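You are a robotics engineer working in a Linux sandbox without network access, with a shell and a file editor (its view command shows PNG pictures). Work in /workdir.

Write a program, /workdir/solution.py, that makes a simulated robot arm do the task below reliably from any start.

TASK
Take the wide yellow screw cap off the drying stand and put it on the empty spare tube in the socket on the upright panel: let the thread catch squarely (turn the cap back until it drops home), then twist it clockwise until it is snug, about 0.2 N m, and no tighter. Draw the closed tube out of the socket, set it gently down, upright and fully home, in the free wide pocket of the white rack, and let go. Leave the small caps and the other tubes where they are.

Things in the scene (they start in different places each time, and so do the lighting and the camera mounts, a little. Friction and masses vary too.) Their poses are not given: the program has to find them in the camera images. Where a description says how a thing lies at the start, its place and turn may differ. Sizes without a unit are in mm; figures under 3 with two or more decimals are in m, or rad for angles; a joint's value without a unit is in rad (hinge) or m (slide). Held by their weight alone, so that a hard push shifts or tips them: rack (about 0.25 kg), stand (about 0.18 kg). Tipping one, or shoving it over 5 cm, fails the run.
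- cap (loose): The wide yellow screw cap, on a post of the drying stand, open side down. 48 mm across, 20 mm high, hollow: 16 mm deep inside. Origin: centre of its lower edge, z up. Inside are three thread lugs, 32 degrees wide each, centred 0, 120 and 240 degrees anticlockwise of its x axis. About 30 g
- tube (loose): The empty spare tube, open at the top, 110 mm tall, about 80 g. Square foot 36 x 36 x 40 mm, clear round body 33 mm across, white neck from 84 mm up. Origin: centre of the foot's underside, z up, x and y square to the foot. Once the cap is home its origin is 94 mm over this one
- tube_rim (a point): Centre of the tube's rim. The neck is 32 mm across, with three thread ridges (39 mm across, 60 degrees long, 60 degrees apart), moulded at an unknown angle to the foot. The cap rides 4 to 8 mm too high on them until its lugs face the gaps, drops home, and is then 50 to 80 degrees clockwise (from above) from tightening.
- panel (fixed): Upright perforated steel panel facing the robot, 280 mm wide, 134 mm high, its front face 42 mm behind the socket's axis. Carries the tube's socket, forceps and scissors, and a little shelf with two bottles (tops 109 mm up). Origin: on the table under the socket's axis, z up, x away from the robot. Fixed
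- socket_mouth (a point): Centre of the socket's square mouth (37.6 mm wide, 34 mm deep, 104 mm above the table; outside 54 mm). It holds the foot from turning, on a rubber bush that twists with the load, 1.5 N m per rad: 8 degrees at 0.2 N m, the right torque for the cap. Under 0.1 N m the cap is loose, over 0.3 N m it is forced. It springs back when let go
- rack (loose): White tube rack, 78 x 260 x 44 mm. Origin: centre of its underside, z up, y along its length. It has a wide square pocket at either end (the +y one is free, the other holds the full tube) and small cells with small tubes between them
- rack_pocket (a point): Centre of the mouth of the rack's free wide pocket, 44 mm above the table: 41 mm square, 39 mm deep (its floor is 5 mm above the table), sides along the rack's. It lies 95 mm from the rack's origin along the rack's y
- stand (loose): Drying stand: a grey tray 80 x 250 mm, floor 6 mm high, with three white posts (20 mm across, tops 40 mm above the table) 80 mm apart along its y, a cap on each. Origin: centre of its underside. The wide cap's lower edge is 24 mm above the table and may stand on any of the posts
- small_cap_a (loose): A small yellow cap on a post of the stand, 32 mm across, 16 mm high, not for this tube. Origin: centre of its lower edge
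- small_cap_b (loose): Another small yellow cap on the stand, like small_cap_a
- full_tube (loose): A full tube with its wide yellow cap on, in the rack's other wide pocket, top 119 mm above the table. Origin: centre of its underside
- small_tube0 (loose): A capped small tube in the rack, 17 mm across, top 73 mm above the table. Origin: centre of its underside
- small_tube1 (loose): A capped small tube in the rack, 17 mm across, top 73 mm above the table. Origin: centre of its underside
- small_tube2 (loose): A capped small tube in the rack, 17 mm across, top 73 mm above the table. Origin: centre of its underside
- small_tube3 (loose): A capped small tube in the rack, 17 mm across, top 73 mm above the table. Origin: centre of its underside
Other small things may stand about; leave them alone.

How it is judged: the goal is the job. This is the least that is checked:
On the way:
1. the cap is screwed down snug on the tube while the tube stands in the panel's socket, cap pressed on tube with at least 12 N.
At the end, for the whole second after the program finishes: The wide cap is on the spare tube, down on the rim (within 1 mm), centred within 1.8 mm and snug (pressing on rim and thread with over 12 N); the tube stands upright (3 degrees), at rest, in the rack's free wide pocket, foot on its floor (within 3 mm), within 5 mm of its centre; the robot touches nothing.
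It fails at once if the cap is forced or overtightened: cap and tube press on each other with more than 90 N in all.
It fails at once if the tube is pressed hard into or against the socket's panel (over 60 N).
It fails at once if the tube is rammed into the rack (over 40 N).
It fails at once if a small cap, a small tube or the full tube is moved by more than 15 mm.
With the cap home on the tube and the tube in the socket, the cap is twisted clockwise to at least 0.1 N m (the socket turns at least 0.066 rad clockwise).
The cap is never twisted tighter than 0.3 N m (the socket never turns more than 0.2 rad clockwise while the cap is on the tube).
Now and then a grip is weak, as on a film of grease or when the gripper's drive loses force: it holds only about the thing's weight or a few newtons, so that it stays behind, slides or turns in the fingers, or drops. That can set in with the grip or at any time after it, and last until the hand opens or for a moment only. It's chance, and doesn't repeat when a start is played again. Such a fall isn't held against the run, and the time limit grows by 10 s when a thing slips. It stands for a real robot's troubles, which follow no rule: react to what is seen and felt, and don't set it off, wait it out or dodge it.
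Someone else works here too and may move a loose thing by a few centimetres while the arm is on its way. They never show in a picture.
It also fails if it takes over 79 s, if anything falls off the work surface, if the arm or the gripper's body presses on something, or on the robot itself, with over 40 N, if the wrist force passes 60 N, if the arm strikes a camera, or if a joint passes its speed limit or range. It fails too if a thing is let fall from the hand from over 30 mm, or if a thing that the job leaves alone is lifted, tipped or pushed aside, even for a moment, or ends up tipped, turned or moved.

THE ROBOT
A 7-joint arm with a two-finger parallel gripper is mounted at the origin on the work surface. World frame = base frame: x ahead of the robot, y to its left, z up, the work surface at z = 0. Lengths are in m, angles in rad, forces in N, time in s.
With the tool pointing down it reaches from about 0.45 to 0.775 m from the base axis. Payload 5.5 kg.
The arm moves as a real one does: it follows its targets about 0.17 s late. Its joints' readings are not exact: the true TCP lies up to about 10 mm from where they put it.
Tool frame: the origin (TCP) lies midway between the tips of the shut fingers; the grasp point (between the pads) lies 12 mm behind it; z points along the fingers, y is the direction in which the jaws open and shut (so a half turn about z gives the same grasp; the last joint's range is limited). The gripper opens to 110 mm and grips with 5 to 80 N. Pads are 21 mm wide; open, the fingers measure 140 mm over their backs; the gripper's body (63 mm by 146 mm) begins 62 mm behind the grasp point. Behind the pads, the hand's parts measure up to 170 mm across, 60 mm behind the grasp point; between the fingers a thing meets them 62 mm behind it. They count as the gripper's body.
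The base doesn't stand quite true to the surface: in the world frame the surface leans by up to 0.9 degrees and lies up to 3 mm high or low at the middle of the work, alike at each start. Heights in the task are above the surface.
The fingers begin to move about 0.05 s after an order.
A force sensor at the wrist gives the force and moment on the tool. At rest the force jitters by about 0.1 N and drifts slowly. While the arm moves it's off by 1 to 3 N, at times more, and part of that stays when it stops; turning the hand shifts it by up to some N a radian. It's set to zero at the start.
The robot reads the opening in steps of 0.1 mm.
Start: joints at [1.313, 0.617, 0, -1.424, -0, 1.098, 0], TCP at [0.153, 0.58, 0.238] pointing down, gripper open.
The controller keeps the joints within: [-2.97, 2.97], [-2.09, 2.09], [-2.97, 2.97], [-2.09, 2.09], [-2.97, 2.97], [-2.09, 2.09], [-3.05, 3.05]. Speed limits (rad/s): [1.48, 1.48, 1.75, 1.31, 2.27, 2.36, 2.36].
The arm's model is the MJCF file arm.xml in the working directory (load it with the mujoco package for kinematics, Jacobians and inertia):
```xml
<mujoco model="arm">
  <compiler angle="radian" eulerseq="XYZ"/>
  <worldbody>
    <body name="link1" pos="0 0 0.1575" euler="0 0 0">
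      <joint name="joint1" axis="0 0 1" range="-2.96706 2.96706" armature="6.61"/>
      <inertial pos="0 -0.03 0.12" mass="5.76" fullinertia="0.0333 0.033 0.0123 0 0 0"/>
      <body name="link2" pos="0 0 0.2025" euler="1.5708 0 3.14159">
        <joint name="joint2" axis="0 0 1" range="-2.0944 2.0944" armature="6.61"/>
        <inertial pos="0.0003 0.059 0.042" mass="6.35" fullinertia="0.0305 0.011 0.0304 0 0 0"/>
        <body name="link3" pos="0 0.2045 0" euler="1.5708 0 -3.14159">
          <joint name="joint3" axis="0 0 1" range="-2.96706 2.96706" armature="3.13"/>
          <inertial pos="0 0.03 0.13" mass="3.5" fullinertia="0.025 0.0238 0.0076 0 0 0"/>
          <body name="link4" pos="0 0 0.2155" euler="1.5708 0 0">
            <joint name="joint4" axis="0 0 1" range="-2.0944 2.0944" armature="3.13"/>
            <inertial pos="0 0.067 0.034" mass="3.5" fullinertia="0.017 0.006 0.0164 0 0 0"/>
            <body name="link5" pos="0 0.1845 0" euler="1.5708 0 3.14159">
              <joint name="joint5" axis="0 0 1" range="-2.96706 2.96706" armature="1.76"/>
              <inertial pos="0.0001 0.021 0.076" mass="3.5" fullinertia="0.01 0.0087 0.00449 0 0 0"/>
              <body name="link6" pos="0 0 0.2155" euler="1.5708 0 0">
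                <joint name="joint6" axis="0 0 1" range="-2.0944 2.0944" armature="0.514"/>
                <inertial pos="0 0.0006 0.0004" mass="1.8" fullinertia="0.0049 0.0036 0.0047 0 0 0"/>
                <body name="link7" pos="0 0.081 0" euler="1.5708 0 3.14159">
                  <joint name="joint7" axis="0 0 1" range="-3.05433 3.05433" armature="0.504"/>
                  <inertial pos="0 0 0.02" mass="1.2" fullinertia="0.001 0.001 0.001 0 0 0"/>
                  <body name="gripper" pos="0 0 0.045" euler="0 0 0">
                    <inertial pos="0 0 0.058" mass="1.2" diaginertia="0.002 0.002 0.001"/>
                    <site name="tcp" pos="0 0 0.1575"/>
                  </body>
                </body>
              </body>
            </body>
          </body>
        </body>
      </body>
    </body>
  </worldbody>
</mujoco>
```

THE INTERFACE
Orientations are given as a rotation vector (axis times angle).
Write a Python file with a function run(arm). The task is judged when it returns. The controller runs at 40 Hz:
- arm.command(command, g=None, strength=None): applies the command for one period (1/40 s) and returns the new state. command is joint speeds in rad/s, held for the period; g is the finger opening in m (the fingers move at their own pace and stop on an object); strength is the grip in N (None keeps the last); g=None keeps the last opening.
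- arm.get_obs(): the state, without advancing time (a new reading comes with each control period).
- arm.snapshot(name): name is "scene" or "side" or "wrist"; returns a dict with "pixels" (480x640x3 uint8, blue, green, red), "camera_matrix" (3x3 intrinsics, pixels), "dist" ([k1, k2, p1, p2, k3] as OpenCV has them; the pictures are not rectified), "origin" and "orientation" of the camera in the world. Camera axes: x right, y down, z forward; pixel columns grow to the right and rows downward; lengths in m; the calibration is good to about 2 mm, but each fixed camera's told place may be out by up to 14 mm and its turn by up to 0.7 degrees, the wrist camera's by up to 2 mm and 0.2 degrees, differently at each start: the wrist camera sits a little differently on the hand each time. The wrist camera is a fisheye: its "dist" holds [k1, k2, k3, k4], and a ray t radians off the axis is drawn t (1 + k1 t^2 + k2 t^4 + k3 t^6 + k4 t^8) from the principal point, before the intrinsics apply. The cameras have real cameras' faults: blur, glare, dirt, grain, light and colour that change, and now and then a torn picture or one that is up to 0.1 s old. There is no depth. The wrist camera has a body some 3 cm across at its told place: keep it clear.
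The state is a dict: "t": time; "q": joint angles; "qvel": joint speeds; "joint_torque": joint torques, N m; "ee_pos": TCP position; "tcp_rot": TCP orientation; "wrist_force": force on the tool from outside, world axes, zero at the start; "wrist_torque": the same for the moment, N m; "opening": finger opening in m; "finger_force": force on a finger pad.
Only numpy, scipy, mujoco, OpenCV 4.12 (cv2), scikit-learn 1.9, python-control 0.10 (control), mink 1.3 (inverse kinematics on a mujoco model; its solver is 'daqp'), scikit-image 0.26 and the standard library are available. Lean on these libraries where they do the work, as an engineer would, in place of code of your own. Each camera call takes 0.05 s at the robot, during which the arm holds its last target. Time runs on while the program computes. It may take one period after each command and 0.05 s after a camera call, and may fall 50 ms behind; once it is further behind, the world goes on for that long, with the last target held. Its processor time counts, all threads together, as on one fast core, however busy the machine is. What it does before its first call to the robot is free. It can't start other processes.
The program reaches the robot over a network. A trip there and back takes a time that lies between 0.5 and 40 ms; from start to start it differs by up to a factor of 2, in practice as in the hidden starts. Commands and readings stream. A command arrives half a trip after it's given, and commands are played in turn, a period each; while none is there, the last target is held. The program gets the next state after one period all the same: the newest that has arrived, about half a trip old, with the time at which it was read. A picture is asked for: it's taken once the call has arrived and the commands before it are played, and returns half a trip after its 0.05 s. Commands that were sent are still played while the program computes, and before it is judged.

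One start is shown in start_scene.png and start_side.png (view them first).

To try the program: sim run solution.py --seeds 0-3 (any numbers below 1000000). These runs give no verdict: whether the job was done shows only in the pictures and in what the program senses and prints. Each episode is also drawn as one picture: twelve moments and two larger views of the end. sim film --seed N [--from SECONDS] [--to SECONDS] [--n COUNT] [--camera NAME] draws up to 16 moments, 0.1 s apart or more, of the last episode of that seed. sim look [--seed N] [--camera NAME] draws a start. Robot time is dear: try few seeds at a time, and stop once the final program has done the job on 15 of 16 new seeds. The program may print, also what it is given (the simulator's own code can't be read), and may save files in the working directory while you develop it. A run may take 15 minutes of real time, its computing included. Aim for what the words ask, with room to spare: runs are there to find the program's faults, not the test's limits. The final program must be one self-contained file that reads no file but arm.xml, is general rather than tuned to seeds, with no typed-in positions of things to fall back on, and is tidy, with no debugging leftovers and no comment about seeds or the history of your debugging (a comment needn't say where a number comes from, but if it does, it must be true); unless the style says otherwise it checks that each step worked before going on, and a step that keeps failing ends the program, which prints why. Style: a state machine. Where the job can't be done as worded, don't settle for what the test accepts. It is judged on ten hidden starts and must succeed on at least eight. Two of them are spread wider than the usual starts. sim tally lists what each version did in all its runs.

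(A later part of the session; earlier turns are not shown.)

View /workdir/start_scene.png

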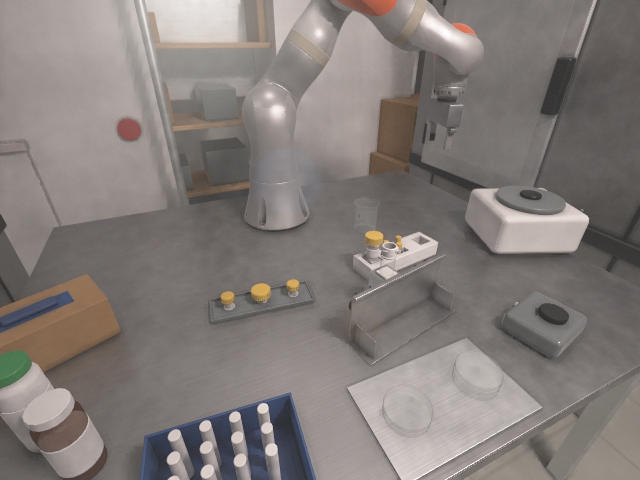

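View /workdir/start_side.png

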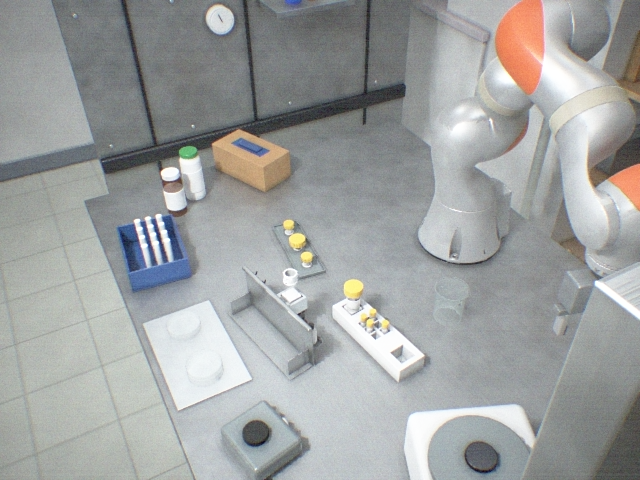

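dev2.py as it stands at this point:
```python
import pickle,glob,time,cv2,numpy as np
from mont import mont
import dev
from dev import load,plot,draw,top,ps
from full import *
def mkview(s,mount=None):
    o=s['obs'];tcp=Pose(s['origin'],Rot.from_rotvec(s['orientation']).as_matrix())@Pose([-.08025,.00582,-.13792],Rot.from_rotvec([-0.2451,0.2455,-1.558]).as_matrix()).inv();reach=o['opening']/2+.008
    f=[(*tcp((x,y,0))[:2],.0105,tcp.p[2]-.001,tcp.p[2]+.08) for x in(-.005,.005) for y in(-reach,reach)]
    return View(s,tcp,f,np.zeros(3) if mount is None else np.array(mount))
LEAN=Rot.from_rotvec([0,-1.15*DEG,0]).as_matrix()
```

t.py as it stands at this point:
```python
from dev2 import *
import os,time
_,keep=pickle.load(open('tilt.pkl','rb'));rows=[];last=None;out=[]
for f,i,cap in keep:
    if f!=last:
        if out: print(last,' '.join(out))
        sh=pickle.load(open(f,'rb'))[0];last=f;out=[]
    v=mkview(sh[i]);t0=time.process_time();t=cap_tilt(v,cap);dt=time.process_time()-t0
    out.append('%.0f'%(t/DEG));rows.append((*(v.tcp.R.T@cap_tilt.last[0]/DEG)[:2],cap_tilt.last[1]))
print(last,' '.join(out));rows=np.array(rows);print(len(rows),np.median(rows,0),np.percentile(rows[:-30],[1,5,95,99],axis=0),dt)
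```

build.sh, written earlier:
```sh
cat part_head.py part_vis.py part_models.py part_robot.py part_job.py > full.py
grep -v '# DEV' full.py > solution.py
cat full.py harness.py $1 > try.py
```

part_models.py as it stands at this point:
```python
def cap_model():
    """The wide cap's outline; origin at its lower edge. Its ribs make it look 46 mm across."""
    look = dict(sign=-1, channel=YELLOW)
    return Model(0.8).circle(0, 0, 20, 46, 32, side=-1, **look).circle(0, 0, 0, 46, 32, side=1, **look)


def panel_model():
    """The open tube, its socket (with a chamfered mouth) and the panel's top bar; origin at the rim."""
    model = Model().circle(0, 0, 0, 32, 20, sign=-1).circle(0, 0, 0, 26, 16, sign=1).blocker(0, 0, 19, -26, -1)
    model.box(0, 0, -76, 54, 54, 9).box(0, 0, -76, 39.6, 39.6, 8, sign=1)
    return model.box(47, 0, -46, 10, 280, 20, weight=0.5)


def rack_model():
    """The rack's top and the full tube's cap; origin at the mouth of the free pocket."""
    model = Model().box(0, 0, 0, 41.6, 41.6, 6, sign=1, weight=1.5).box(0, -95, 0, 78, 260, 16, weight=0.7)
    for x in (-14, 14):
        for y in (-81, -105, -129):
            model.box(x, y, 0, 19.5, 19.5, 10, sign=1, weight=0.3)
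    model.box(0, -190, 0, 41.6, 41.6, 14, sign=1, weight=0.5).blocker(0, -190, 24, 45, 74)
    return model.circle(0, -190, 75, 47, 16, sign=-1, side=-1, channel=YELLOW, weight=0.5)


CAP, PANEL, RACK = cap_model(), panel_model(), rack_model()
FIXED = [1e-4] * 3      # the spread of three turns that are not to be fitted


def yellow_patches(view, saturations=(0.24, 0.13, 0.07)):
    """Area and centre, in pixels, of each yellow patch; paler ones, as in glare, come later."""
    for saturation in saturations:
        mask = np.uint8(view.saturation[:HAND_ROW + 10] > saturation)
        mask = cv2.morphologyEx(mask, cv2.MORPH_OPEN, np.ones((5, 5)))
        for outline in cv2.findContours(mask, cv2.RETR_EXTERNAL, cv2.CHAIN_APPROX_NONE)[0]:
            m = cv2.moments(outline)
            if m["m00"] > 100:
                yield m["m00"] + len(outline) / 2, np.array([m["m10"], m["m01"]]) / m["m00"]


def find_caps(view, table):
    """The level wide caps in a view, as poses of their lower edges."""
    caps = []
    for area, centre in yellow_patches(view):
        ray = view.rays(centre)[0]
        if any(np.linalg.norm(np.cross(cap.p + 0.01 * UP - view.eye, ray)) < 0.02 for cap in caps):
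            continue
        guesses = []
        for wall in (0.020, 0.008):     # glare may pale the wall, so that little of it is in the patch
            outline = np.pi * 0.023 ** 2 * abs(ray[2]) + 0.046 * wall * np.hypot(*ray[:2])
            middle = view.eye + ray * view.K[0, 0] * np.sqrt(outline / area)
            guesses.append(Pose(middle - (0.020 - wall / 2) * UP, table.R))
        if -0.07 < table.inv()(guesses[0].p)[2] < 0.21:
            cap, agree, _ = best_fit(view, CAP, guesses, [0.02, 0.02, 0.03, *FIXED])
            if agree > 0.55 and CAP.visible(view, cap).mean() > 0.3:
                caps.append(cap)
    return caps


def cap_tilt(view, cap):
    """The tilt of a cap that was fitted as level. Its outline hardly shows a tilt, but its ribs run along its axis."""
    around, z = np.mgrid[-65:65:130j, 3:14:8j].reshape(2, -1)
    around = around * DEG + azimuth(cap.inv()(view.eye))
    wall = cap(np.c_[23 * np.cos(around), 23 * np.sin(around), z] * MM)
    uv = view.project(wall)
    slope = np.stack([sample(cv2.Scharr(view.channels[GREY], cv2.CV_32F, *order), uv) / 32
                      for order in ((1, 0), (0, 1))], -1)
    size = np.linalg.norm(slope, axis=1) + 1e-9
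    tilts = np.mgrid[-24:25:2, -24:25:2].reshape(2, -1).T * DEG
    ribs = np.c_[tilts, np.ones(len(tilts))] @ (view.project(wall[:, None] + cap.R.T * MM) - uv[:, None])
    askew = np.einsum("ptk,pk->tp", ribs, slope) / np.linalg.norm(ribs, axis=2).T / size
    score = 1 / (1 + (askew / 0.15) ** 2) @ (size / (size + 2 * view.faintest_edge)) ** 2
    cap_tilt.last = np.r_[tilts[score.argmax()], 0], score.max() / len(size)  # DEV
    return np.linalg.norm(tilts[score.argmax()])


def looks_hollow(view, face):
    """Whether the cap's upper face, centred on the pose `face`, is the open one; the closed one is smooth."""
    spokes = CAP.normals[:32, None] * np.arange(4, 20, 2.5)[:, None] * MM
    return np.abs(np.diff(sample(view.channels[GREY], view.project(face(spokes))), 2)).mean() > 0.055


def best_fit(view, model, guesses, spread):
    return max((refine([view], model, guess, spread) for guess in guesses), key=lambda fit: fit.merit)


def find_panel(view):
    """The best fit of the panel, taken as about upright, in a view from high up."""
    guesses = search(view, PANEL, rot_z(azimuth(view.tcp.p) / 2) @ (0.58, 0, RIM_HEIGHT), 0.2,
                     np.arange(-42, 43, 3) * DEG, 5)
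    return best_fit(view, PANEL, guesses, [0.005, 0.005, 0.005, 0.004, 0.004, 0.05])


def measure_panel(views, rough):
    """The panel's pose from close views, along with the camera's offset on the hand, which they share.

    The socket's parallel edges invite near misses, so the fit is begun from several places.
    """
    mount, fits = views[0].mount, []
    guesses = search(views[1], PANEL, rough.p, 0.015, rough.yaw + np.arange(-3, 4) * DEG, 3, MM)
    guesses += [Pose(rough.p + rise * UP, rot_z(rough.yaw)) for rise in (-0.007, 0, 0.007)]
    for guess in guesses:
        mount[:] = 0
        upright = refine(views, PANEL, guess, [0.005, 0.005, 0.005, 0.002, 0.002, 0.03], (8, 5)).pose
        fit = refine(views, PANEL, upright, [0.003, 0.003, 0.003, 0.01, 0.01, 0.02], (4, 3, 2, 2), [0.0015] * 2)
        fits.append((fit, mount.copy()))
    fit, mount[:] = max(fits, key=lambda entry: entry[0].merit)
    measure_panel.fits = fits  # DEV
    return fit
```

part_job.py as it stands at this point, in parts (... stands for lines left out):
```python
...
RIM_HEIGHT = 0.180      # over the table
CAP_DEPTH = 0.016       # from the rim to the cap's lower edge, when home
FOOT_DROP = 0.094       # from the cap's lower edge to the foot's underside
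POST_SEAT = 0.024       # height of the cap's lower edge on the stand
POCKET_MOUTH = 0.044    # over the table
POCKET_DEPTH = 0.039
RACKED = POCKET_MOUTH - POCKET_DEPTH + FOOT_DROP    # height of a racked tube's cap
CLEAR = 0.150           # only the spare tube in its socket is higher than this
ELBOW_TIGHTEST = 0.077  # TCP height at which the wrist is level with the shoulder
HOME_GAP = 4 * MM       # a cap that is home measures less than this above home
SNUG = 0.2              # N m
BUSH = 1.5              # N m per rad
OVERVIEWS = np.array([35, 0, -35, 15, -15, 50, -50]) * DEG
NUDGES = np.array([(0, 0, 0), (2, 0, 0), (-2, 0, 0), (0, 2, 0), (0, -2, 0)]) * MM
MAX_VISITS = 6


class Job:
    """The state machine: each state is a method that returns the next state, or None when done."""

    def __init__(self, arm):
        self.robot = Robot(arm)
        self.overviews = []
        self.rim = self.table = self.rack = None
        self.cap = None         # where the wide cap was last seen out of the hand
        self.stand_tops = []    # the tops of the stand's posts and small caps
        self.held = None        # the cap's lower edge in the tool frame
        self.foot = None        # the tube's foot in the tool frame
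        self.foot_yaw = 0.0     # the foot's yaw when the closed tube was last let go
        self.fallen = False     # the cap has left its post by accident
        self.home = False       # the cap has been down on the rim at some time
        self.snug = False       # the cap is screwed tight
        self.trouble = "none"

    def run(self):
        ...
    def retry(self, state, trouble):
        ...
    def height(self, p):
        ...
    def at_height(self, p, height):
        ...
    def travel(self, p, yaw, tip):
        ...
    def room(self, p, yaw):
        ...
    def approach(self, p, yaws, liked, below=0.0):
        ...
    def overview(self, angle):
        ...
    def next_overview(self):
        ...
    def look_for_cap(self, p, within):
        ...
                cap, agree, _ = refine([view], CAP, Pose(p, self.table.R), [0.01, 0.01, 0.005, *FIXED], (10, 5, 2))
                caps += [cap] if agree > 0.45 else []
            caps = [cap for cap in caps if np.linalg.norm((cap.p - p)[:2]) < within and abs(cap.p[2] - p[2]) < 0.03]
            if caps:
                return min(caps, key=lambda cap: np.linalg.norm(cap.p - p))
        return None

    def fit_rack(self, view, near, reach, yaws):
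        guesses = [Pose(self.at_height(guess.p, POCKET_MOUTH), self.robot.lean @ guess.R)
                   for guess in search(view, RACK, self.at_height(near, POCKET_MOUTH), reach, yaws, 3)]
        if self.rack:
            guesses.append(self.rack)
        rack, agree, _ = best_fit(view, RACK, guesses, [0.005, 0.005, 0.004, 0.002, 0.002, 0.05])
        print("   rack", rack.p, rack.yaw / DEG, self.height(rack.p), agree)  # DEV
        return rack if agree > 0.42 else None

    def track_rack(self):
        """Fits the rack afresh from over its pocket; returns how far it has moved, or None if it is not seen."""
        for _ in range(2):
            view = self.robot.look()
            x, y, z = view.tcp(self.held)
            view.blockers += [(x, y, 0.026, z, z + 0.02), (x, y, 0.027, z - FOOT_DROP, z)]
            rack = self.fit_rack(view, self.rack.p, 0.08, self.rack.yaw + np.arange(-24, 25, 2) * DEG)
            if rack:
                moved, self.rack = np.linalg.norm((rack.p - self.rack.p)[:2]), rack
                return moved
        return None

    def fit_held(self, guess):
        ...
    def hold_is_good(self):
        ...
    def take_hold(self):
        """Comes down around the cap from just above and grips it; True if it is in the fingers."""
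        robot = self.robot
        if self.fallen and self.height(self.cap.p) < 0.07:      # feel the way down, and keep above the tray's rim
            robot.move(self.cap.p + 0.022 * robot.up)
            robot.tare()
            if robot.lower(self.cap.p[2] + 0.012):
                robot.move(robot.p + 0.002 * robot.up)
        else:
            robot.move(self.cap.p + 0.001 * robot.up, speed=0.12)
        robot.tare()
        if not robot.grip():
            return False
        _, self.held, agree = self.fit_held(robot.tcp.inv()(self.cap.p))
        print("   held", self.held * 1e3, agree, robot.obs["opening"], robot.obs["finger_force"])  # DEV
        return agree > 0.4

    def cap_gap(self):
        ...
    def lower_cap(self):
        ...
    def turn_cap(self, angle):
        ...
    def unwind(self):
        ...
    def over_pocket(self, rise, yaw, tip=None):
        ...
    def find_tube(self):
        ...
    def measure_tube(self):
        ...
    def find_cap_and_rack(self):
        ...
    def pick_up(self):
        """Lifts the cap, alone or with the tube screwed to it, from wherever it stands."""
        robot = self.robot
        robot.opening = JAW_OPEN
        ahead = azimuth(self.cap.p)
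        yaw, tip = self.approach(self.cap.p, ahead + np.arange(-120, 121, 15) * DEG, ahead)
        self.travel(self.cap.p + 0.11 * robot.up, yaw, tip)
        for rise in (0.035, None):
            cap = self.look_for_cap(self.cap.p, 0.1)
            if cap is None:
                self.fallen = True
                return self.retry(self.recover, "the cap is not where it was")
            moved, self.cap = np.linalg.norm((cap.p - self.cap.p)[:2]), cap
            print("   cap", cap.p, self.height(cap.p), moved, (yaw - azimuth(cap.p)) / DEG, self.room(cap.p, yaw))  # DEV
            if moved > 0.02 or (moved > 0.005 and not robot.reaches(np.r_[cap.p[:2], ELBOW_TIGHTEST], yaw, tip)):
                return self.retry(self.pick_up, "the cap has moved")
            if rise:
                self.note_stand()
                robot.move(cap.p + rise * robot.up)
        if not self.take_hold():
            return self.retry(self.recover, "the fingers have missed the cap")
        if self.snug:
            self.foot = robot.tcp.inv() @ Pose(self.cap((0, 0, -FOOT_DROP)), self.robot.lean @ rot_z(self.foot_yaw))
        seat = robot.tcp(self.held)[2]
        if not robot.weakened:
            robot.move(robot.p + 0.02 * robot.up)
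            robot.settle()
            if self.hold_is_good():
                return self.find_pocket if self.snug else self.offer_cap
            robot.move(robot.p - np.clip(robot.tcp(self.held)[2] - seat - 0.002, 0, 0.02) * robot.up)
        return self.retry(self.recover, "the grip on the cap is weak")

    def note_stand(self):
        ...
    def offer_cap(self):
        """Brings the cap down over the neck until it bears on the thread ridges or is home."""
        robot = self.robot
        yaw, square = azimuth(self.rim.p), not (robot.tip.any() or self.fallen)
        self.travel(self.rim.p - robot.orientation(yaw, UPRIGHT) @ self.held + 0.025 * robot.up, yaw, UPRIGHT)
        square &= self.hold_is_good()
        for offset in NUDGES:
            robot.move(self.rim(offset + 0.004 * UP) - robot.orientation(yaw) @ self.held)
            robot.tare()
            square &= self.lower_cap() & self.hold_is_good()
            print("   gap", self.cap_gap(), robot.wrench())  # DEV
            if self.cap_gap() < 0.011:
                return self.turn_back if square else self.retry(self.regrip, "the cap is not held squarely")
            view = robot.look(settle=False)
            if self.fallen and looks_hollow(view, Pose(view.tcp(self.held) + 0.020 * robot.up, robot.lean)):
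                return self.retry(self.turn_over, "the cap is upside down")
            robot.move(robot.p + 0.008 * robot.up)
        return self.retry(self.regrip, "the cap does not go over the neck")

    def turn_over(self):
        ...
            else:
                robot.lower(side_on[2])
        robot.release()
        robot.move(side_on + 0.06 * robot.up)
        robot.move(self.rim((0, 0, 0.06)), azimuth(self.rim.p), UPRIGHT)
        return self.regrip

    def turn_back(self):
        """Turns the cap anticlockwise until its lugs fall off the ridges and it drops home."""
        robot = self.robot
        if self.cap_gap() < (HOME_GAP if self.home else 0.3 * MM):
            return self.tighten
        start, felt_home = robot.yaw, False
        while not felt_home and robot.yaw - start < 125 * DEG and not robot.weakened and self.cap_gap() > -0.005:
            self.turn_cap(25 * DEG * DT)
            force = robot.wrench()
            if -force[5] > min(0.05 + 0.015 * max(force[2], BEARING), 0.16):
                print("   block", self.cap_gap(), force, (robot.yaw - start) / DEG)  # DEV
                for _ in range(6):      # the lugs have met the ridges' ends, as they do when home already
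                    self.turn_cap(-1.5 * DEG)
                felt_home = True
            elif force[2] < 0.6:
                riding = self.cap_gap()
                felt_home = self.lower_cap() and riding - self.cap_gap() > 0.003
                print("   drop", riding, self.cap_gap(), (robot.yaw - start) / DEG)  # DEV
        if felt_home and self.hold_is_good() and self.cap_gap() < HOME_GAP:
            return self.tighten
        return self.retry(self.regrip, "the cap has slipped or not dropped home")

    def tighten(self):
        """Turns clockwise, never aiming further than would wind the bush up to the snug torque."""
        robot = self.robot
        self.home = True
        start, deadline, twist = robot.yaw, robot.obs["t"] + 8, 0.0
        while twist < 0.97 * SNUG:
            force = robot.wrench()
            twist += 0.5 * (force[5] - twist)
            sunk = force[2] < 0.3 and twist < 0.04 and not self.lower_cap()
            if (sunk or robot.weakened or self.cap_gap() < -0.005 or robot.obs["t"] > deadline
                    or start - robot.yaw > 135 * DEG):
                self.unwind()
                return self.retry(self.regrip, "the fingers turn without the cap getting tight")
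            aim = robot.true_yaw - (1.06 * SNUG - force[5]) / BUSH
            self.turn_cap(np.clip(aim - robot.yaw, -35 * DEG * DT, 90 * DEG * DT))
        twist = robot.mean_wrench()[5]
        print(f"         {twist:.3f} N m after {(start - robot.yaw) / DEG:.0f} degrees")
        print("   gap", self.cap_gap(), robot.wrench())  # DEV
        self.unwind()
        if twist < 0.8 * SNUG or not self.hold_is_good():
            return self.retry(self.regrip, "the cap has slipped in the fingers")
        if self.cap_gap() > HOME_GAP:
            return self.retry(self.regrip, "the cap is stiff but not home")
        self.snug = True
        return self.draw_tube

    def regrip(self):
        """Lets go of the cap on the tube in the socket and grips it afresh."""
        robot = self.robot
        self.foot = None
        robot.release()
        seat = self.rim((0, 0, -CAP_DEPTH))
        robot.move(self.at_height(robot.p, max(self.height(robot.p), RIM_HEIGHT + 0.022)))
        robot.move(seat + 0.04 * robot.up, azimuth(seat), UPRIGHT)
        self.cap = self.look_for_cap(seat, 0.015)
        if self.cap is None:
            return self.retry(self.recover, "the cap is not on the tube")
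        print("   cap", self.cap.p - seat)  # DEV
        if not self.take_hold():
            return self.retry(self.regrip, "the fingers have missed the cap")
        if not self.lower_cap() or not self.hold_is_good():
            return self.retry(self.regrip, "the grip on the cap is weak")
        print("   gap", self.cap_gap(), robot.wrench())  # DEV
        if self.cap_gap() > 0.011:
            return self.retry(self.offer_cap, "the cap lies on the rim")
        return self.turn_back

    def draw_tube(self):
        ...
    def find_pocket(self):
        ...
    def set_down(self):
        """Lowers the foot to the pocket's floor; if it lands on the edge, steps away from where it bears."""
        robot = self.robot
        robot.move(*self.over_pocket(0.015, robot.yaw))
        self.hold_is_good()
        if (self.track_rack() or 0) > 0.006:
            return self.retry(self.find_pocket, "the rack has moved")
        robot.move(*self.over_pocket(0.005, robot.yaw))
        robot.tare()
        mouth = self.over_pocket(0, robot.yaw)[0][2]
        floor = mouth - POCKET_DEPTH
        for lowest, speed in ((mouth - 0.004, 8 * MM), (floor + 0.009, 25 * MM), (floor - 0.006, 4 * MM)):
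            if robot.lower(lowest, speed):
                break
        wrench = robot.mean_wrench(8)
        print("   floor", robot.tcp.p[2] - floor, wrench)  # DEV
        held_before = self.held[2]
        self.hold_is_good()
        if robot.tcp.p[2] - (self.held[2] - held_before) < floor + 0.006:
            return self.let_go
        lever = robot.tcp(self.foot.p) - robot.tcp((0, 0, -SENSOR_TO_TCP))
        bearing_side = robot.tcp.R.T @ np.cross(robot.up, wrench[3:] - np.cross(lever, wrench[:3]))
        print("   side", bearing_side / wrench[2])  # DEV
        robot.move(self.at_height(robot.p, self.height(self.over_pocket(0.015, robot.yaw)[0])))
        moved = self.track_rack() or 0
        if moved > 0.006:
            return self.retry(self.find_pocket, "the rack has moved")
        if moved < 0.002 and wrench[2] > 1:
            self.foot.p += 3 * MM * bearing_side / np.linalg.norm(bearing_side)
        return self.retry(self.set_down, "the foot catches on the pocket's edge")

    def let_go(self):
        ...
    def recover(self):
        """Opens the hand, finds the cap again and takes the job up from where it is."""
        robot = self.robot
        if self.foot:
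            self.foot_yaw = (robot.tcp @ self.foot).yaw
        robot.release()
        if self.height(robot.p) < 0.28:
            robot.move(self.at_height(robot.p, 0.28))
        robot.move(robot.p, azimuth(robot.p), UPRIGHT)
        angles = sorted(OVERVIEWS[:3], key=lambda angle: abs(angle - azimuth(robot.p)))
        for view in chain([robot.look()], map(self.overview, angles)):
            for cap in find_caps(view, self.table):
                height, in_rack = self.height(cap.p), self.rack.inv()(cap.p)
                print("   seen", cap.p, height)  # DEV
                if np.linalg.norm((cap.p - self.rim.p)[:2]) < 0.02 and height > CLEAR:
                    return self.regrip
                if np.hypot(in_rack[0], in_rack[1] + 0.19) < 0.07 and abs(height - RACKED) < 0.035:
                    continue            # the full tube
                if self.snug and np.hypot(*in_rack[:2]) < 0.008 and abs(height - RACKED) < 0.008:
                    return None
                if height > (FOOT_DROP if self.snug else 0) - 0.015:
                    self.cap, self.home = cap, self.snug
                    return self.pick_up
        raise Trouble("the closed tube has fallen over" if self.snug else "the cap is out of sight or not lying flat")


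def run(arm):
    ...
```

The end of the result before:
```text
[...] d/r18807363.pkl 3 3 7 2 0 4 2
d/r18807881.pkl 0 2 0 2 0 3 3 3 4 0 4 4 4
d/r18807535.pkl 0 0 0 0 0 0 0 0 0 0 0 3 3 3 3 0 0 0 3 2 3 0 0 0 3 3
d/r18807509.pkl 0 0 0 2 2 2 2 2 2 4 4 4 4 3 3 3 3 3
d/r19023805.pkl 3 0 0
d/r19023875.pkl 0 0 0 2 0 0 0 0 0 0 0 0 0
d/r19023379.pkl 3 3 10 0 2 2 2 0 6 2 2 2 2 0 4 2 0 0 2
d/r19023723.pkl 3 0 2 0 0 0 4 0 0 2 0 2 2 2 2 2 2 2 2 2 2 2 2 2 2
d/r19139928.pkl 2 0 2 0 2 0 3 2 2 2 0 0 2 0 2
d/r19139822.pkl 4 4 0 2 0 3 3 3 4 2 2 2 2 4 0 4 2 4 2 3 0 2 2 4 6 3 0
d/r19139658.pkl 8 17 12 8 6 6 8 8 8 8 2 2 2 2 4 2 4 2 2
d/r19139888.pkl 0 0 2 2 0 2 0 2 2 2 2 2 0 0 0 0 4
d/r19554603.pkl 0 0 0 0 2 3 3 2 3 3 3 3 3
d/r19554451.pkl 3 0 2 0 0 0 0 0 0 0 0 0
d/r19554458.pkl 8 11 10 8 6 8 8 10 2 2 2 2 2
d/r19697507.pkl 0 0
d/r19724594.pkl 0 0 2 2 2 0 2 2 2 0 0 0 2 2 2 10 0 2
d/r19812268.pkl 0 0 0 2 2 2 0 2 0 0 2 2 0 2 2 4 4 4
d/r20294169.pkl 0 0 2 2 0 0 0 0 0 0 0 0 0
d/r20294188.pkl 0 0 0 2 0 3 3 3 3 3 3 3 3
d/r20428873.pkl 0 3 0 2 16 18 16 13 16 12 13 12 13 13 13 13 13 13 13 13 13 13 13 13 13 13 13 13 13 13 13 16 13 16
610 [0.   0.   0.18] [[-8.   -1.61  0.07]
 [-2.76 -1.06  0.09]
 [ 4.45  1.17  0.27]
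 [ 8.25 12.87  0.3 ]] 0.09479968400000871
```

```bash
cd /workdir && cat > t.py <<'E'
from dev2 import *
_,keep=pickle.load(open('tilt.pkl','rb'));ims=[];last=None
for f,i,cap in keep:
    if f[3:-4] not in('19139658','19554458','19724594','18289077','17849738','17849682','18397893'): continue
    if f!=last: sh=pickle.load(open(f,'rb'))[0];last=f
    v=mkview(sh[i]);t=cap_tilt(v,cap);r=v.tcp.R.T@np.cross(UP,cap_tilt.last[0])/DEG
    if t>7*DEG:
        im=draw(v,CAP,cap,85,1.75);cv2.putText(im,f"{f[3:-4]} {i} {r[0]:.0f} {r[1]:.0f}",(3,20),0,.6,(0,255,0),2);ims.append(im)
cv2.imwrite('m.png',mont(ims,6));print(len(ims))
E
python t.py
```

View /workdir/m.png

```text
20
```

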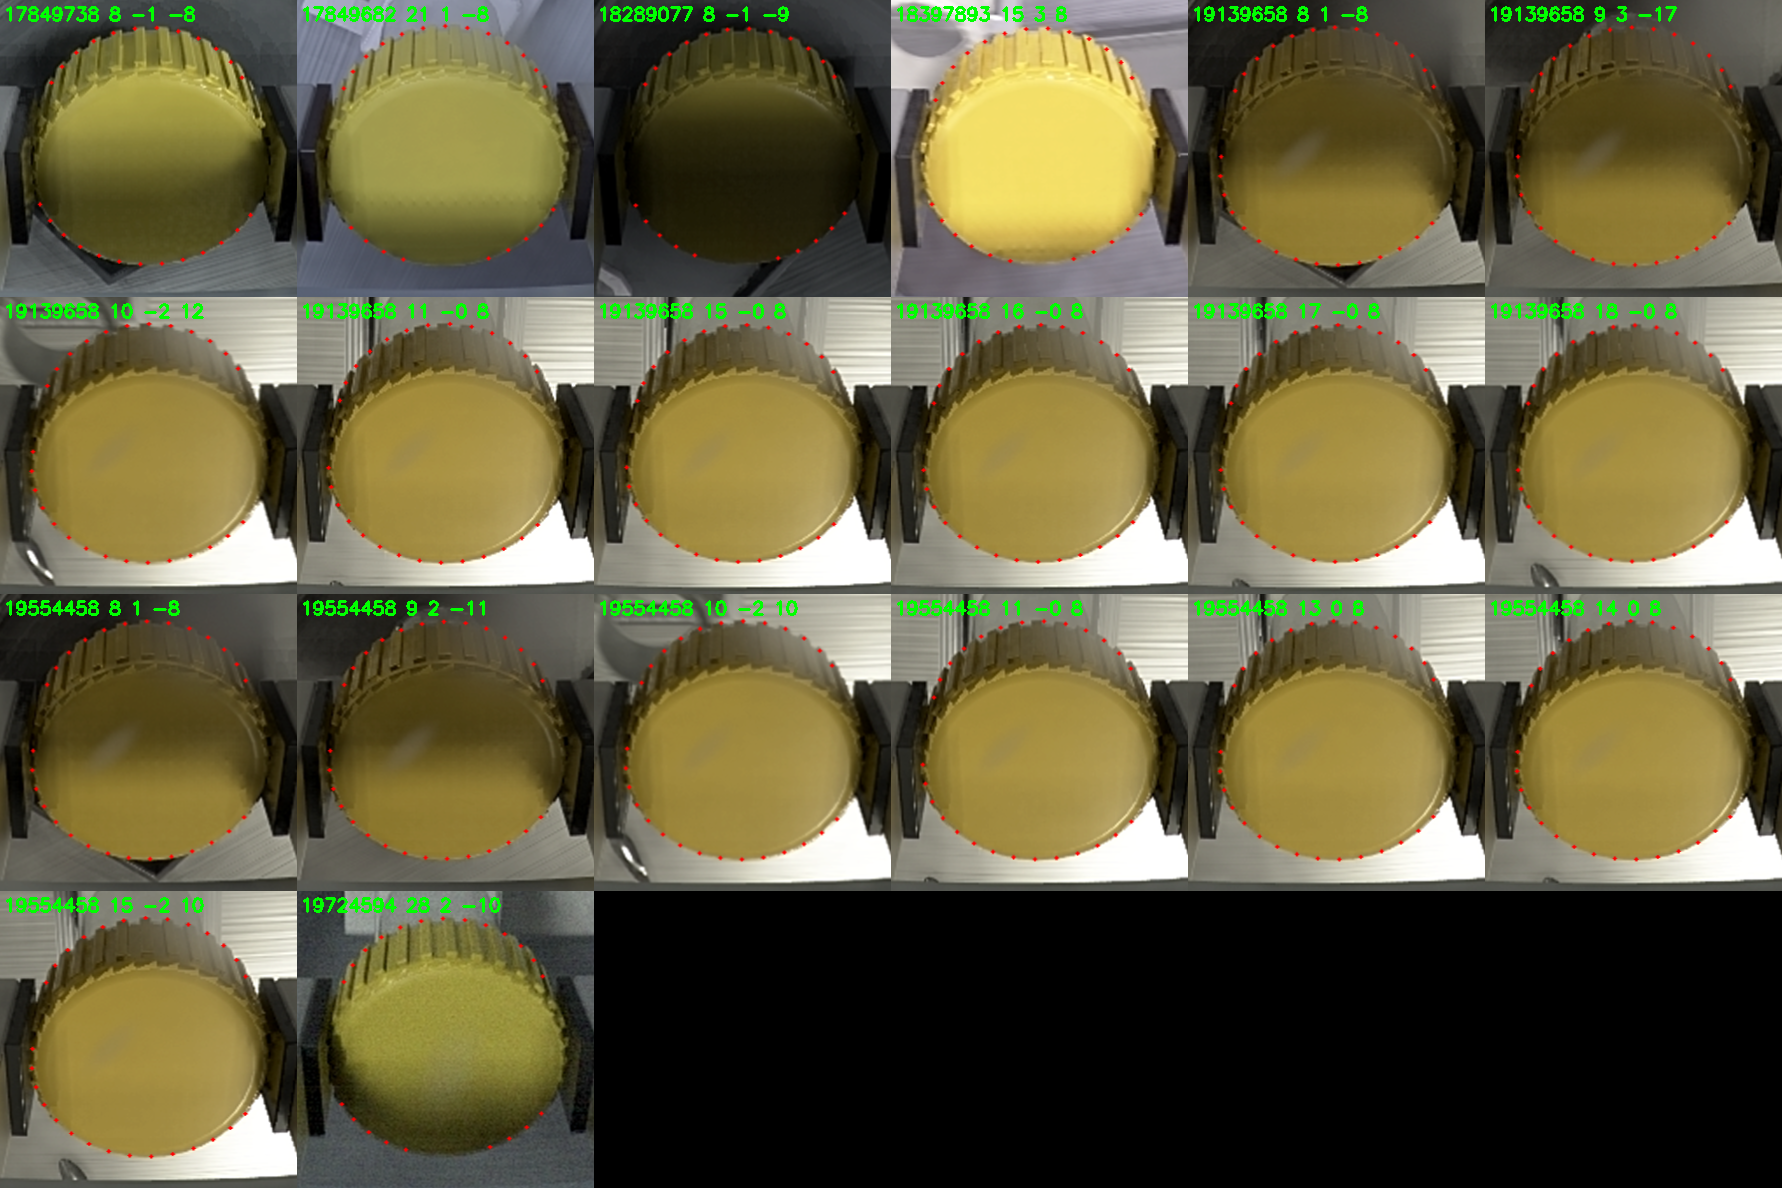

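```bash
cd /workdir && python - <<'E'
s=open('part_models.py').read()
a=s.index('def cap_tilt');b=s.index('def looks_hollow');s=s[:a]+s[b:]
open('part_models.py','w').write(s)
s=open('part_job.py').read()
def rep(a,b):
    global s
    assert s.count(a)==1,(a,s.count(a))
    s=s.replace(a,b)
rep('''        self.home = False       # the cap has been down on the rim at some time
''','''        self.home = False       # the cap's lugs have got past the tops of the ridges
        self.level = False      # the cap is known to be level in the fingers
''')
rep("MAX_VISITS = 6","MAX_VISITS = 7")
a=s.index('    def fit_rack');b=s.index('    def track_rack')
s=s[:a]+'''    def fit_rack(self, view, near, reach, yaws):
        """The rack's pose, or None. It is searched for only if it is not plainly where it was."""
        spread = [0.005, 0.005, 0.004, 0.002, 0.002, 0.05]
        fits = [refine([view], RACK, self.rack, spread)] if self.rack else []
        if not fits or fits[0].agree < 0.6:
            for guess in search(view, RACK, self.at_height(near, POCKET_MOUTH), reach, yaws, 4):
                guess = Pose(self.at_height(guess.p, POCKET_MOUTH), self.robot.lean @ guess.R)
                if np.linalg.norm((guess.p - self.rim.p)[:2]) > 0.045:      # the socket looks like a pocket
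                    fits.append(refine([view], RACK, guess, spread))
        fit = max(fits, key=lambda fit: fit.merit, default=None)
        print("   rack", len(fits), fit.pose.p, fit.pose.yaw / DEG, self.height(fit.pose.p), fit.agree)  # DEV
        return fit.pose if fit and fit.agree > 0.42 else None

'''+s[b:]
rep('''        seat = robot.tcp(self.held)[2]
        if not robot.weakened:
''','''        self.level = not (self.fallen or tip.any())
        seat = robot.tcp(self.held)[2]
        if not robot.weakened:
''')
rep("yaw, square = azimuth(self.rim.p), not (robot.tip.any() or self.fallen)","yaw, self.home = azimuth(self.rim.p), False")
rep("        square &= self.hold_is_good()\n","        firm = self.hold_is_good()\n")
rep("square &= self.lower_cap()","firm &= self.lower_cap()")
rep('''self.turn_back if square else self.retry(self.regrip, "the cap is not held squarely")''','''self.turn_back if firm else self.retry(self.regrip, "the cap has slipped in the fingers")''')
a=s.index('    def turn_back');b=s.index('    def tighten')
s=s[:a]+'''    def turn_back(self):
        """Turns the cap anticlockwise until its lugs fall off the ridges and it drops home.

        A cap held askew would cross the thread, so it is then let go to settle on the rim and gripped afresh.
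        """
        robot = self.robot
        if self.level and self.cap_gap() < (HOME_GAP if self.home else 0.3 * MM):
            return self.tighten
        start, felt_home = robot.yaw, False
        while not felt_home and robot.yaw - start < 125 * DEG and not robot.weakened and self.cap_gap() > -0.005:
            self.turn_cap(25 * DEG * DT)
            force = robot.wrench()
            if -force[5] > min(0.05 + 0.015 * max(force[2], BEARING), 0.16):
                print("   block", self.cap_gap(), force, (robot.yaw - start) / DEG)  # DEV
                mid_gap, felt_home = robot.yaw - 24 * DEG, True     # a lug is down already and has met a ridge's end
                while robot.yaw > mid_gap and robot.wrench()[5] < 0.05:
                    self.turn_cap(-25 * DEG * DT)
            elif force[2] < 0.6:
                riding = self.cap_gap()
                felt_home = self.lower_cap() and riding - self.cap_gap() > 0.003
                print("   drop", riding, self.cap_gap(), (robot.yaw - start) / DEG)  # DEV
        robot.settle()
        if felt_home and self.hold_is_good() and self.cap_gap() < HOME_GAP:
            self.home = True
            return self.tighten if self.level else self.regrip
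        return self.retry(self.regrip, "the cap has slipped or not dropped home")

'''+s[b:]
rep('''        """Lets go of the cap on the tube in the socket and grips it afresh."""
        robot = self.robot
        self.foot = None
''','''        """Lets go of the cap on the tube in the socket and grips it afresh. Unless it is home, it may tip."""
        robot = self.robot
        self.foot, self.level = None, self.home
''')
rep('''        print("   cap", self.cap.p - seat)  # DEV
''','''        print("   cap", self.cap.p - seat)  # DEV
        self.cap.p[2] = max(self.cap.p[2], seat[2] - 0.003)     # a tipped cap looks lower than it is
''')
rep('''        if self.cap_gap() > 0.011:
            return self.retry(self.offer_cap''','''        if self.cap_gap() > 0.011:
            self.level = False
            return self.retry(self.offer_cap''')
rep("                    self.cap, self.home = cap, self.snug\n","                    self.cap = cap\n")
open('part_job.py','w').write(s)
E
cat > f4.py <<'E'
_offer=Job.offer_cap; _look=Job.look_for_cap
def offer_cap(self):
    n=_offer(self); self.spin=SPIN
    return self.regrip
def look(self,p,w):
    if getattr(self,'spin',0):
        self.robot.move(self.robot.p,self.robot.yaw+self.spin*DEG); self.spin=0
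    return _look(self,p,w)
Job.offer_cap=offer_cap; Job.look_for_cap=look
E
for s in 0 125; do (cat f4.py; echo SPIN=$s) > f5.py; sh build.sh f5.py; sim run try.py --seeds 112 2>&1 | sed -n '1,4p;/offer_cap/,$p'; done
```

```text
seed 112: ran (49.46 s, 1.32 s of it while the program computed)
  peaks (forces smoothed over 0.04 s; joint_speed as a share of its limit): {'wrist_N': 7.04, 'joint_speed': 0.75}
  printed:
    LOG d/r20828891.pkl
     17.1 s  offer_cap
       gap 0.005513349155857302 [-0.2247  0.1969  1.6944  0.0596  0.0709  0.0016]
     21.7 s  regrip
       cap [-0.0011 -0.0005 -0.0002]
       held [0.4407 0.2677 1.0009] 0.7768920267361926 0.048434 39.999731311345386
       gap -0.0004899068395970672 [-0.5387  0.1826  2.6547 -0.0112  0.0859  0.0111]
     25.2 s  turn_back
       drop -0.0005031730873737358 -0.0006524130180987041 13.124999999999984
       block -0.00036705381669167175 [-0.1239 -2.76    6.0626 -0.4931  0.0276 -0.1496] 46.87499999999995
     29.1 s  regrip
       cap [-0.0003  0.0001 -0.0015]
       held [ 0.147  -0.0252  1.0038] 0.9053773825170026 0.04758 39.99993806850398
       gap -0.001563685674169115 [-0.7026 -0.1695  3.8535 -0.082   0.1328  0.0008]
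     32.9 s  turn_back
     32.9 s  tighten
             0.206 N m after 83 degrees
       gap -0.0015211323623604833 [ 0.5261 -0.6437  2.5188 -0.0961 -0.2635  0.2112]
     36.8 s  draw_tube
     38.3 s  find_pocket
       rack 1 [ 0.5701 -0.3058  0.0506] -5.6689531332246 0.048500304648549535 0.6917953437728941
     40.5 s  set_down
       rack 1 [ 0.5691 -0.3057  0.0485] -5.928519872346629 0.046377034915223714 0.7116487691929817
       floor 0.00010944716200793347 [-1.0099  0.1524  4.2197  0.0541  0.1573 -0.0102]
     46.7 s  let_go
       final [-0.0003  0.0001  0.0007]
     48.0 s  done
seed 112 drawn, picture: /workdir/pics/film_77_112.png
1 run
seed 112: ran (52.38 s, 1.33 s of it while the program computed)
  peaks (forces smoothed over 0.04 s; joint_speed as a share of its limit): {'wrist_N': 7.1, 'joint_speed': 0.78}
  printed:
    LOG d/r20916888.pkl
     17.1 s  offer_cap
       gap 0.005550734586037659 [-0.2005  0.1218  2.2088  0.0558  0.0901  0.0087]
     21.8 s  regrip
       cap [-0.0018  0.0021  0.0042]
       held [1.6492 0.0015 1.0003] 0.45690160148064257 0.04819 39.566082908859244
       hold [-0.1781 -0.174   0.    ] 0.4872212500148844
       gap 0.003866402186743079 [-0.142  -0.4016  3.5789 -0.0356  0.059   0.0025]
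     27.2 s  turn_back
       block 0.003879108643115017 [-0.64   -1.3348  5.3618 -0.3599  0.1153 -0.133 ] 44.37500000000085
       hold [-0.739  -0.3275  0.    ] 0.5864329077267425
     30.4 s  regrip
       cap [-0.0001  0.0004 -0.0015]
       held [ 0.1352 -0.0281  1.0017] 0.906453139957476 0.04758 39.99990617597632
       gap -0.0015468918143707391 [-0.5903 -0.1591  3.8159 -0.0684  0.1359 -0.0016]
     35.9 s  turn_back
     35.9 s  tighten
             0.204 N m after 82 degrees
       gap -0.001455101474837385 [-0.1334 -0.7994  2.2867 -0.2287 -0.0651  0.2064]
     39.8 s  draw_tube
     41.3 s  find_pocket
       rack 1 [ 0.57   -0.3056  0.0494] -5.745139061196901 0.04727832355135467 0.7062505611480757
     43.4 s  set_down
       rack 1 [ 0.5691 -0.3058  0.0484] -5.9288610047251655 0.046352603983730804 0.737636492176834
       floor 0.00015007411189717212 [-0.9014  0.4915  3.7846  0.0594  0.1674  0.0021]
     49.6 s  let_go
       final [-0.0002  0.0001  0.0008]
     50.9 s  done
seed 112 drawn, picture: /workdir/pics/film_78_112.png
1 run
```

```bash
cd /workdir && python - <<'E'
s=open('part_job.py').read()
def rep(a,b):
    global s
    assert s.count(a)==1,(a,s.count(a))
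    s=s.replace(a,b)
rep('''        """Comes down around the cap from just above and grips it; True if it is in the fingers."""''',
'''        """Comes down around the cap from just above and grips it; True if it is felt and seen in the fingers."""''')
rep('''        _, self.held, agree = self.fit_held(robot.tcp.inv()(self.cap.p))
''','''        expected = robot.tcp.inv()(self.cap.p)
        _, seen, agree = self.fit_held(expected)
        self.held = seen if agree > 0.4 else expected
''')
a=s.index('        self.cap = self.look_for_cap(seat, 0.015)');b=s.index('        print("   gap", self.cap_gap(), robot.wrench())  # DEV\n        if self.cap_gap() > 0.011')
s=s[:a]+'''        self.cap = self.look_for_cap(seat, 0.015)
        print("   cap", self.cap and self.cap.p - seat)  # DEV
        if self.cap is None:        # a tipped cap may not fit the model
            view = robot.look(settle=False)
            if sample(view.saturation, view.project(self.rim(CAP.points / 2))).mean() < 0.13:
                return self.retry(self.recover, "the cap is not on the tube")
            self.cap = Pose(seat + 0.004 * robot.up, robot.lean)
        self.cap.p[2] = max(self.cap.p[2], seat[2] - 0.003)     # and it may look lower than it can be
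        self.take_hold()
        if not robot.holding:
            return self.retry(self.regrip, "the fingers have missed the cap")
        if not self.lower_cap() or (self.level and not self.hold_is_good()):
            return self.retry(self.regrip, "the grip on the cap is weak")
'''+s[b:]
open('part_job.py','w').write(s)
E
for s in -110; do (cat f4.py; echo SPIN=$s) > f5.py; sh build.sh f5.py; sim run try.py --seeds 112 2>&1 | sed -n '1,4p;/offer_cap/,$p'; done
sh build.sh; sim run try.py --seeds 114 2>&1 | sed -n '1,4p;/offer_cap/,$p'
```

```text
seed 112: ran (55.5 s, 1.31 s of it while the program computed)
  peaks (forces smoothed over 0.04 s; joint_speed as a share of its limit): {'wrist_N': 9.55, 'joint_speed': 0.78}
  printed:
    LOG d/r21021356.pkl
     17.1 s  offer_cap
       gap 0.005564113456349577 [-0.2223  0.2409  2.5019  0.0714  0.094   0.0011]
     21.7 s  regrip
       cap [0.0007 0.0015 0.0006]
       held [-0.2878 -1.1119  1.0057] 0.754813999008757 0.049288 39.99995732875284
       gap 0.0002638318307105862 [-0.086  -0.2937  3.1377 -0.0425  0.0449 -0.0029]
     26.9 s  turn_back
       drop 0.000276974633417134 -0.002734671454278449 15.624999999999982
       hold [-0.5631  0.8284  0.    ] 0.7217829326651575
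             the cap has slipped or not dropped home
     28.5 s  regrip
       cap [ 0.001   0.0001 -0.0012]
       held [0.2395 0.0572 1.0021] 0.9316562037263576 0.04758 39.99997365874151
       gap -0.0012990962790790546 [-1.0144 -0.3585  5.1217 -0.0883  0.1627  0.0036]
     33.2 s  turn_back
       block -0.0011928347705671659 [-2.8574 -0.4564  4.5112 -0.2562  0.4987 -0.1438] 22.499999999999975
     35.6 s  regrip
       cap [ 0.0007  0.0003 -0.0012]
       held [0.2196 0.0077 1.0006] 0.9073865478963417 0.047702 39.99994987352238
       gap -0.0012859922688307004 [-0.7698 -0.4464  4.1002 -0.0921  0.1417 -0.0042]
     39.2 s  turn_back
     39.2 s  tighten
             0.197 N m after 80 degrees
       gap -0.001181036920875199 [-0.9775 -0.6571  1.8368 -0.2005  0.2298  0.1939]
     42.9 s  draw_tube
     44.4 s  find_pocket
       rack 1 [ 0.57   -0.3057  0.0496] -5.667550497970061 0.04754882864608787 0.7800166117370417
     46.6 s  set_down
       rack 1 [ 0.5691 -0.3059  0.0485] -5.937504436242826 0.046469325037620635 0.7126014487561452
       floor 0.00022694840492859525 [-1.0646  0.5825  3.9128  0.0893  0.2141  0.0004]
     52.8 s  let_go
       final [-0.0004  0.0004  0.0005]
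     54.0 s  done
seed 112 drawn, picture: /workdir/pics/film_79_112.png
1 run
seed 114: ran (38.08 s, 0.88 s of it while the program computed)
  peaks (forces smoothed over 0.04 s; joint_speed as a share of its limit): {'wrist_N': 14.49, 'joint_speed': 0.77}
  printed:
    LOG d/r21120621.pkl
     14.1 s  offer_cap
       gap 0.006270847036741524 [-0.6525 -0.2331  3.9961 -0.0988  0.0314 -0.0064]
     18.6 s  turn_back
       drop 0.007695331591296352 0.00039985879205935333 39.374999999999964
     21.8 s  tighten
             0.200 N m after 72 degrees
       gap 0.0004487460990208591 [-0.1696 -1.41    2.3594 -0.4073  0.065   0.2031]
     25.3 s  draw_tube
     26.9 s  find_pocket
       rack 1 [ 0.4825 -0.0901  0.0454] 1.6400861008085956 0.04585432868882025 0.8421611515616281
     29.1 s  set_down
       rack 1 [ 0.4821 -0.091   0.0445] 1.4931167503166327 0.04494769307445044 0.7818106435101128
       floor -0.00019378683757484416 [-0.7908  0.2439  3.0339  0.0327  0.1702  0.001 ]
     35.4 s  let_go
       final [-0.0003  0.0005 -0.0002]
     36.7 s  done
seed 114 drawn, picture: /workdir/pics/film_80_114.png
1 run
```

```bash
cd /workdir && cat > t.py <<'E'
from dev2 import *
import os
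sh,_=load('20428873');rim=Pose([0.5221,0.1051,0.1822],LEAN)
for i in(3,13): v=mkview(sh[i],[.002,.0015,0]);print(i,sample(v.saturation,v.project(rim(CAP.points/2))).mean())
rng=np.random.default_rng(0)
for n,p,yaw,mt in(('21120621',[.4825,-.0901,.0454],1.64,[.0006,.0004,0]),('20294188',[.5701,-.3056,.05],-5.74,[.0021,.0015,0]),('19554603',[.4731,.4543,.0431],-2.2,[0,.0005,0]),('19554451',[.3725,-.2262,.0473],14.8,[.0014,.0003,0])):
    sh,_=load(n);true=Pose(p,LEAN@rot_z(yaw*DEG))
    for s in [s for s in sh if np.linalg.norm((s['obs']['ee_pos']-p)[:2])<.012 and s['obs']['opening']<.05 and s['obs']['ee_pos'][2]>.14 and np.abs(s['obs']['qvel']).max()<.01]:
        v=mkview(s,mt);x,y,z=v.tcp((0,0,.001));v.blockers+=[(x,y,.026,z,z+.02),(x,y,.027,z-FOOT_DROP,z)]
        sp=[.005,.005,.004,.002,.002,.05];f0=refine([v],RACK,true,sp);bad=[]
        for k in range(80):
            a=rng.choice([0,np.pi/2,np.pi,-np.pi/2,rng.uniform(0,7)])+yaw*DEG;d=rng.uniform(.003,.05)
            f=refine([v],RACK,true.nudged(np.r_[d*np.cos(a),d*np.sin(a),0,0,0,rng.choice([0,rng.normal()*.05])]),sp)
            e=np.linalg.norm((f.pose.p-f0.pose.p)[:2])
            if e>.0015: bad.append((round(f.agree,2),round(e*1e3,1)))
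        print(n,'z %.3f true %.2f'%(z,f0.agree),[(float(a),float(b)) for a,b in sorted(bad)[::-1][:4]])
E
python t.py
```

```text
3 0.019759603
13 0.51561785
21120621 z 0.241 true 0.84 [(0.68, 14.2), (0.68, 4.4), (0.6, 9.2), (0.6, 9.1)]
21120621 z 0.154 true 0.78 [(0.77, 32.3), (0.76, 28.1), (0.74, 12.2), (0.74, 12.2)]
20294188 z 0.252 true 0.81 [(0.55, 7.0), (0.53, 16.6), (0.53, 16.6), (0.45, 18.1)]
20294188 z 0.159 true 0.69 [(0.56, 10.0), (0.55, 10.0), (0.55, 9.9), (0.52, 10.6)]
19554603 z 0.246 true 0.76 [(0.55, 16.3), (0.54, 16.4), (0.5, 23.7), (0.5, 23.7)]
19554603 z 0.152 true 0.71 [(0.47, 15.6), (0.43, 24.0), (0.43, 23.9), (0.43, 23.7)]
19554451 z 0.244 true 0.81 [(0.48, 4.6), (0.46, 20.8), (0.46, 10.9), (0.46, 8.8)]
19554451 z 0.156 true 0.67 [(0.53, 7.1), (0.52, 7.2), (0.52, 7.1), (0.5, 8.5)]
```

```bash
cd /workdir && python - <<'E'
s=open('part_job.py').read()
def rep(a,b):
    global s
    assert s.count(a)==1,(a,s.count(a))
    s=s.replace(a,b)
rep('''    def fit_rack(self, view, near, reach, yaws):
        """The rack's pose, or None. It is searched for only if it is not plainly where it was."""
''','''    def fit_rack(self, view, near, reach, yaws, just_seen=False):
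        """The rack's pose, or None. If it was just seen and still fits well there, there is no search."""
''')
rep("        if not fits or fits[0].agree < 0.6:\n","        if not (just_seen and fits[0].agree > 0.6):\n")
rep("    def track_rack(self):","    def track_rack(self, just_seen=False):")
rep("np.arange(-24, 25, 2) * DEG)","np.arange(-24, 25, 2) * DEG, just_seen)")
rep("if (self.track_rack() or 0) > 0.006:","if (self.track_rack(just_seen=True) or 0) > 0.006:")
open('part_job.py','w').write(s)
E
sh build.sh; cat > t.py <<'E'
from dev2 import *
import io,contextlib,types
rng=np.random.default_rng(0)
for n,p,yaw,mt,rim in(('21120621',[.4825,-.0901,.0454],1.64,[.0006,.0004,0],[.5344,-.0244,.18]),('20294169',[.4825,-.0901,.0454],1.64,[.0006,.0004,0],[.5344,-.0244,.18]),('20294188',[.5701,-.3056,.05],-5.74,[.0021,.0015,0],[.5221,.1051,.1822]),('19554603',[.4731,.4543,.0431],-2.2,[0,.0005,0],[.6237,.1169,.1825])):
    sh,_=load(n);true=Pose(p,LEAN@rot_z(yaw*DEG));j=Job.__new__(Job);j.robot=types.SimpleNamespace(lean=LEAN,up=LEAN[:,2]);j.rim=Pose(rim,LEAN);j.table=Pose(j.rim((0,0,-.18)),LEAN)
    for s in [s for s in sh if np.linalg.norm((s['obs']['ee_pos']-p)[:2])<.012 and s['obs']['opening']<.05 and s['obs']['ee_pos'][2]>.14 and np.abs(s['obs']['qvel']).max()<.01]:
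        v=mkview(s,mt);x,y,z=v.tcp((0,0,.001));v.blockers+=[(x,y,.026,z,z+.02),(x,y,.027,z-FOOT_DROP,z)];E=[]
        for k in range(14):
            a=rng.uniform(0,7);d=rng.uniform(0,.05)
            j.rack=true.nudged(np.r_[d*np.cos(a),d*np.sin(a),0,0,0,rng.normal()*.08])
            with contextlib.redirect_stdout(io.StringIO()): r=j.fit_rack(v,j.rack.p,.08,j.rack.yaw+np.arange(-24,25,2)*DEG)
            E.append(np.linalg.norm((r.p-p)[:2])*1e3 if r else -1)
        print(n,'z %.3f'%z,np.round(E,1))
E
python t.py
```

```text
21120621 z 0.241 [0.2 0.2 0.2 0.2 0.2 0.2 0.2 0.2 0.2 0.2 0.2 0.2 0.2 0.2]
21120621 z 0.154 [-1.  -1.  -1.  -1.   5.3 -1.  -1.  -1.  -1.  -1.   0.9 -1.  -1.  -1. ]
20294169 z 0.242 [0.2 0.2 0.2 0.2 0.2 0.2 0.2 0.2 0.3 0.2 0.3 0.2 0.2 0.2]
20294169 z 0.155 [-1.   1.  -1.   4.6 -1.  -1.  -1.   1.1 -1.  -1.   0.9 -1.  -1.  -1. ]
20294188 z 0.252 [0.  0.  0.  0.1 0.  0.1 0.1 0.  0.  0.1 0.1 0.1 0.1 0.1]
20294188 z 0.159 [0.8 0.8 0.8 0.8 0.8 0.8 0.8 0.8 0.8 0.8 0.8 0.8 0.8 0.8]
19554603 z 0.246 [0.1 0.1 0.1 0.1 0.1 0.1 0.1 0.1 0.1 0.1 0.1 0.1 0.1 0.1]
19554603 z 0.152 [1.  0.9 1.  1.  1.  1.  1.  1.  1.  1.  1.  1.  0.9 1. ]
```

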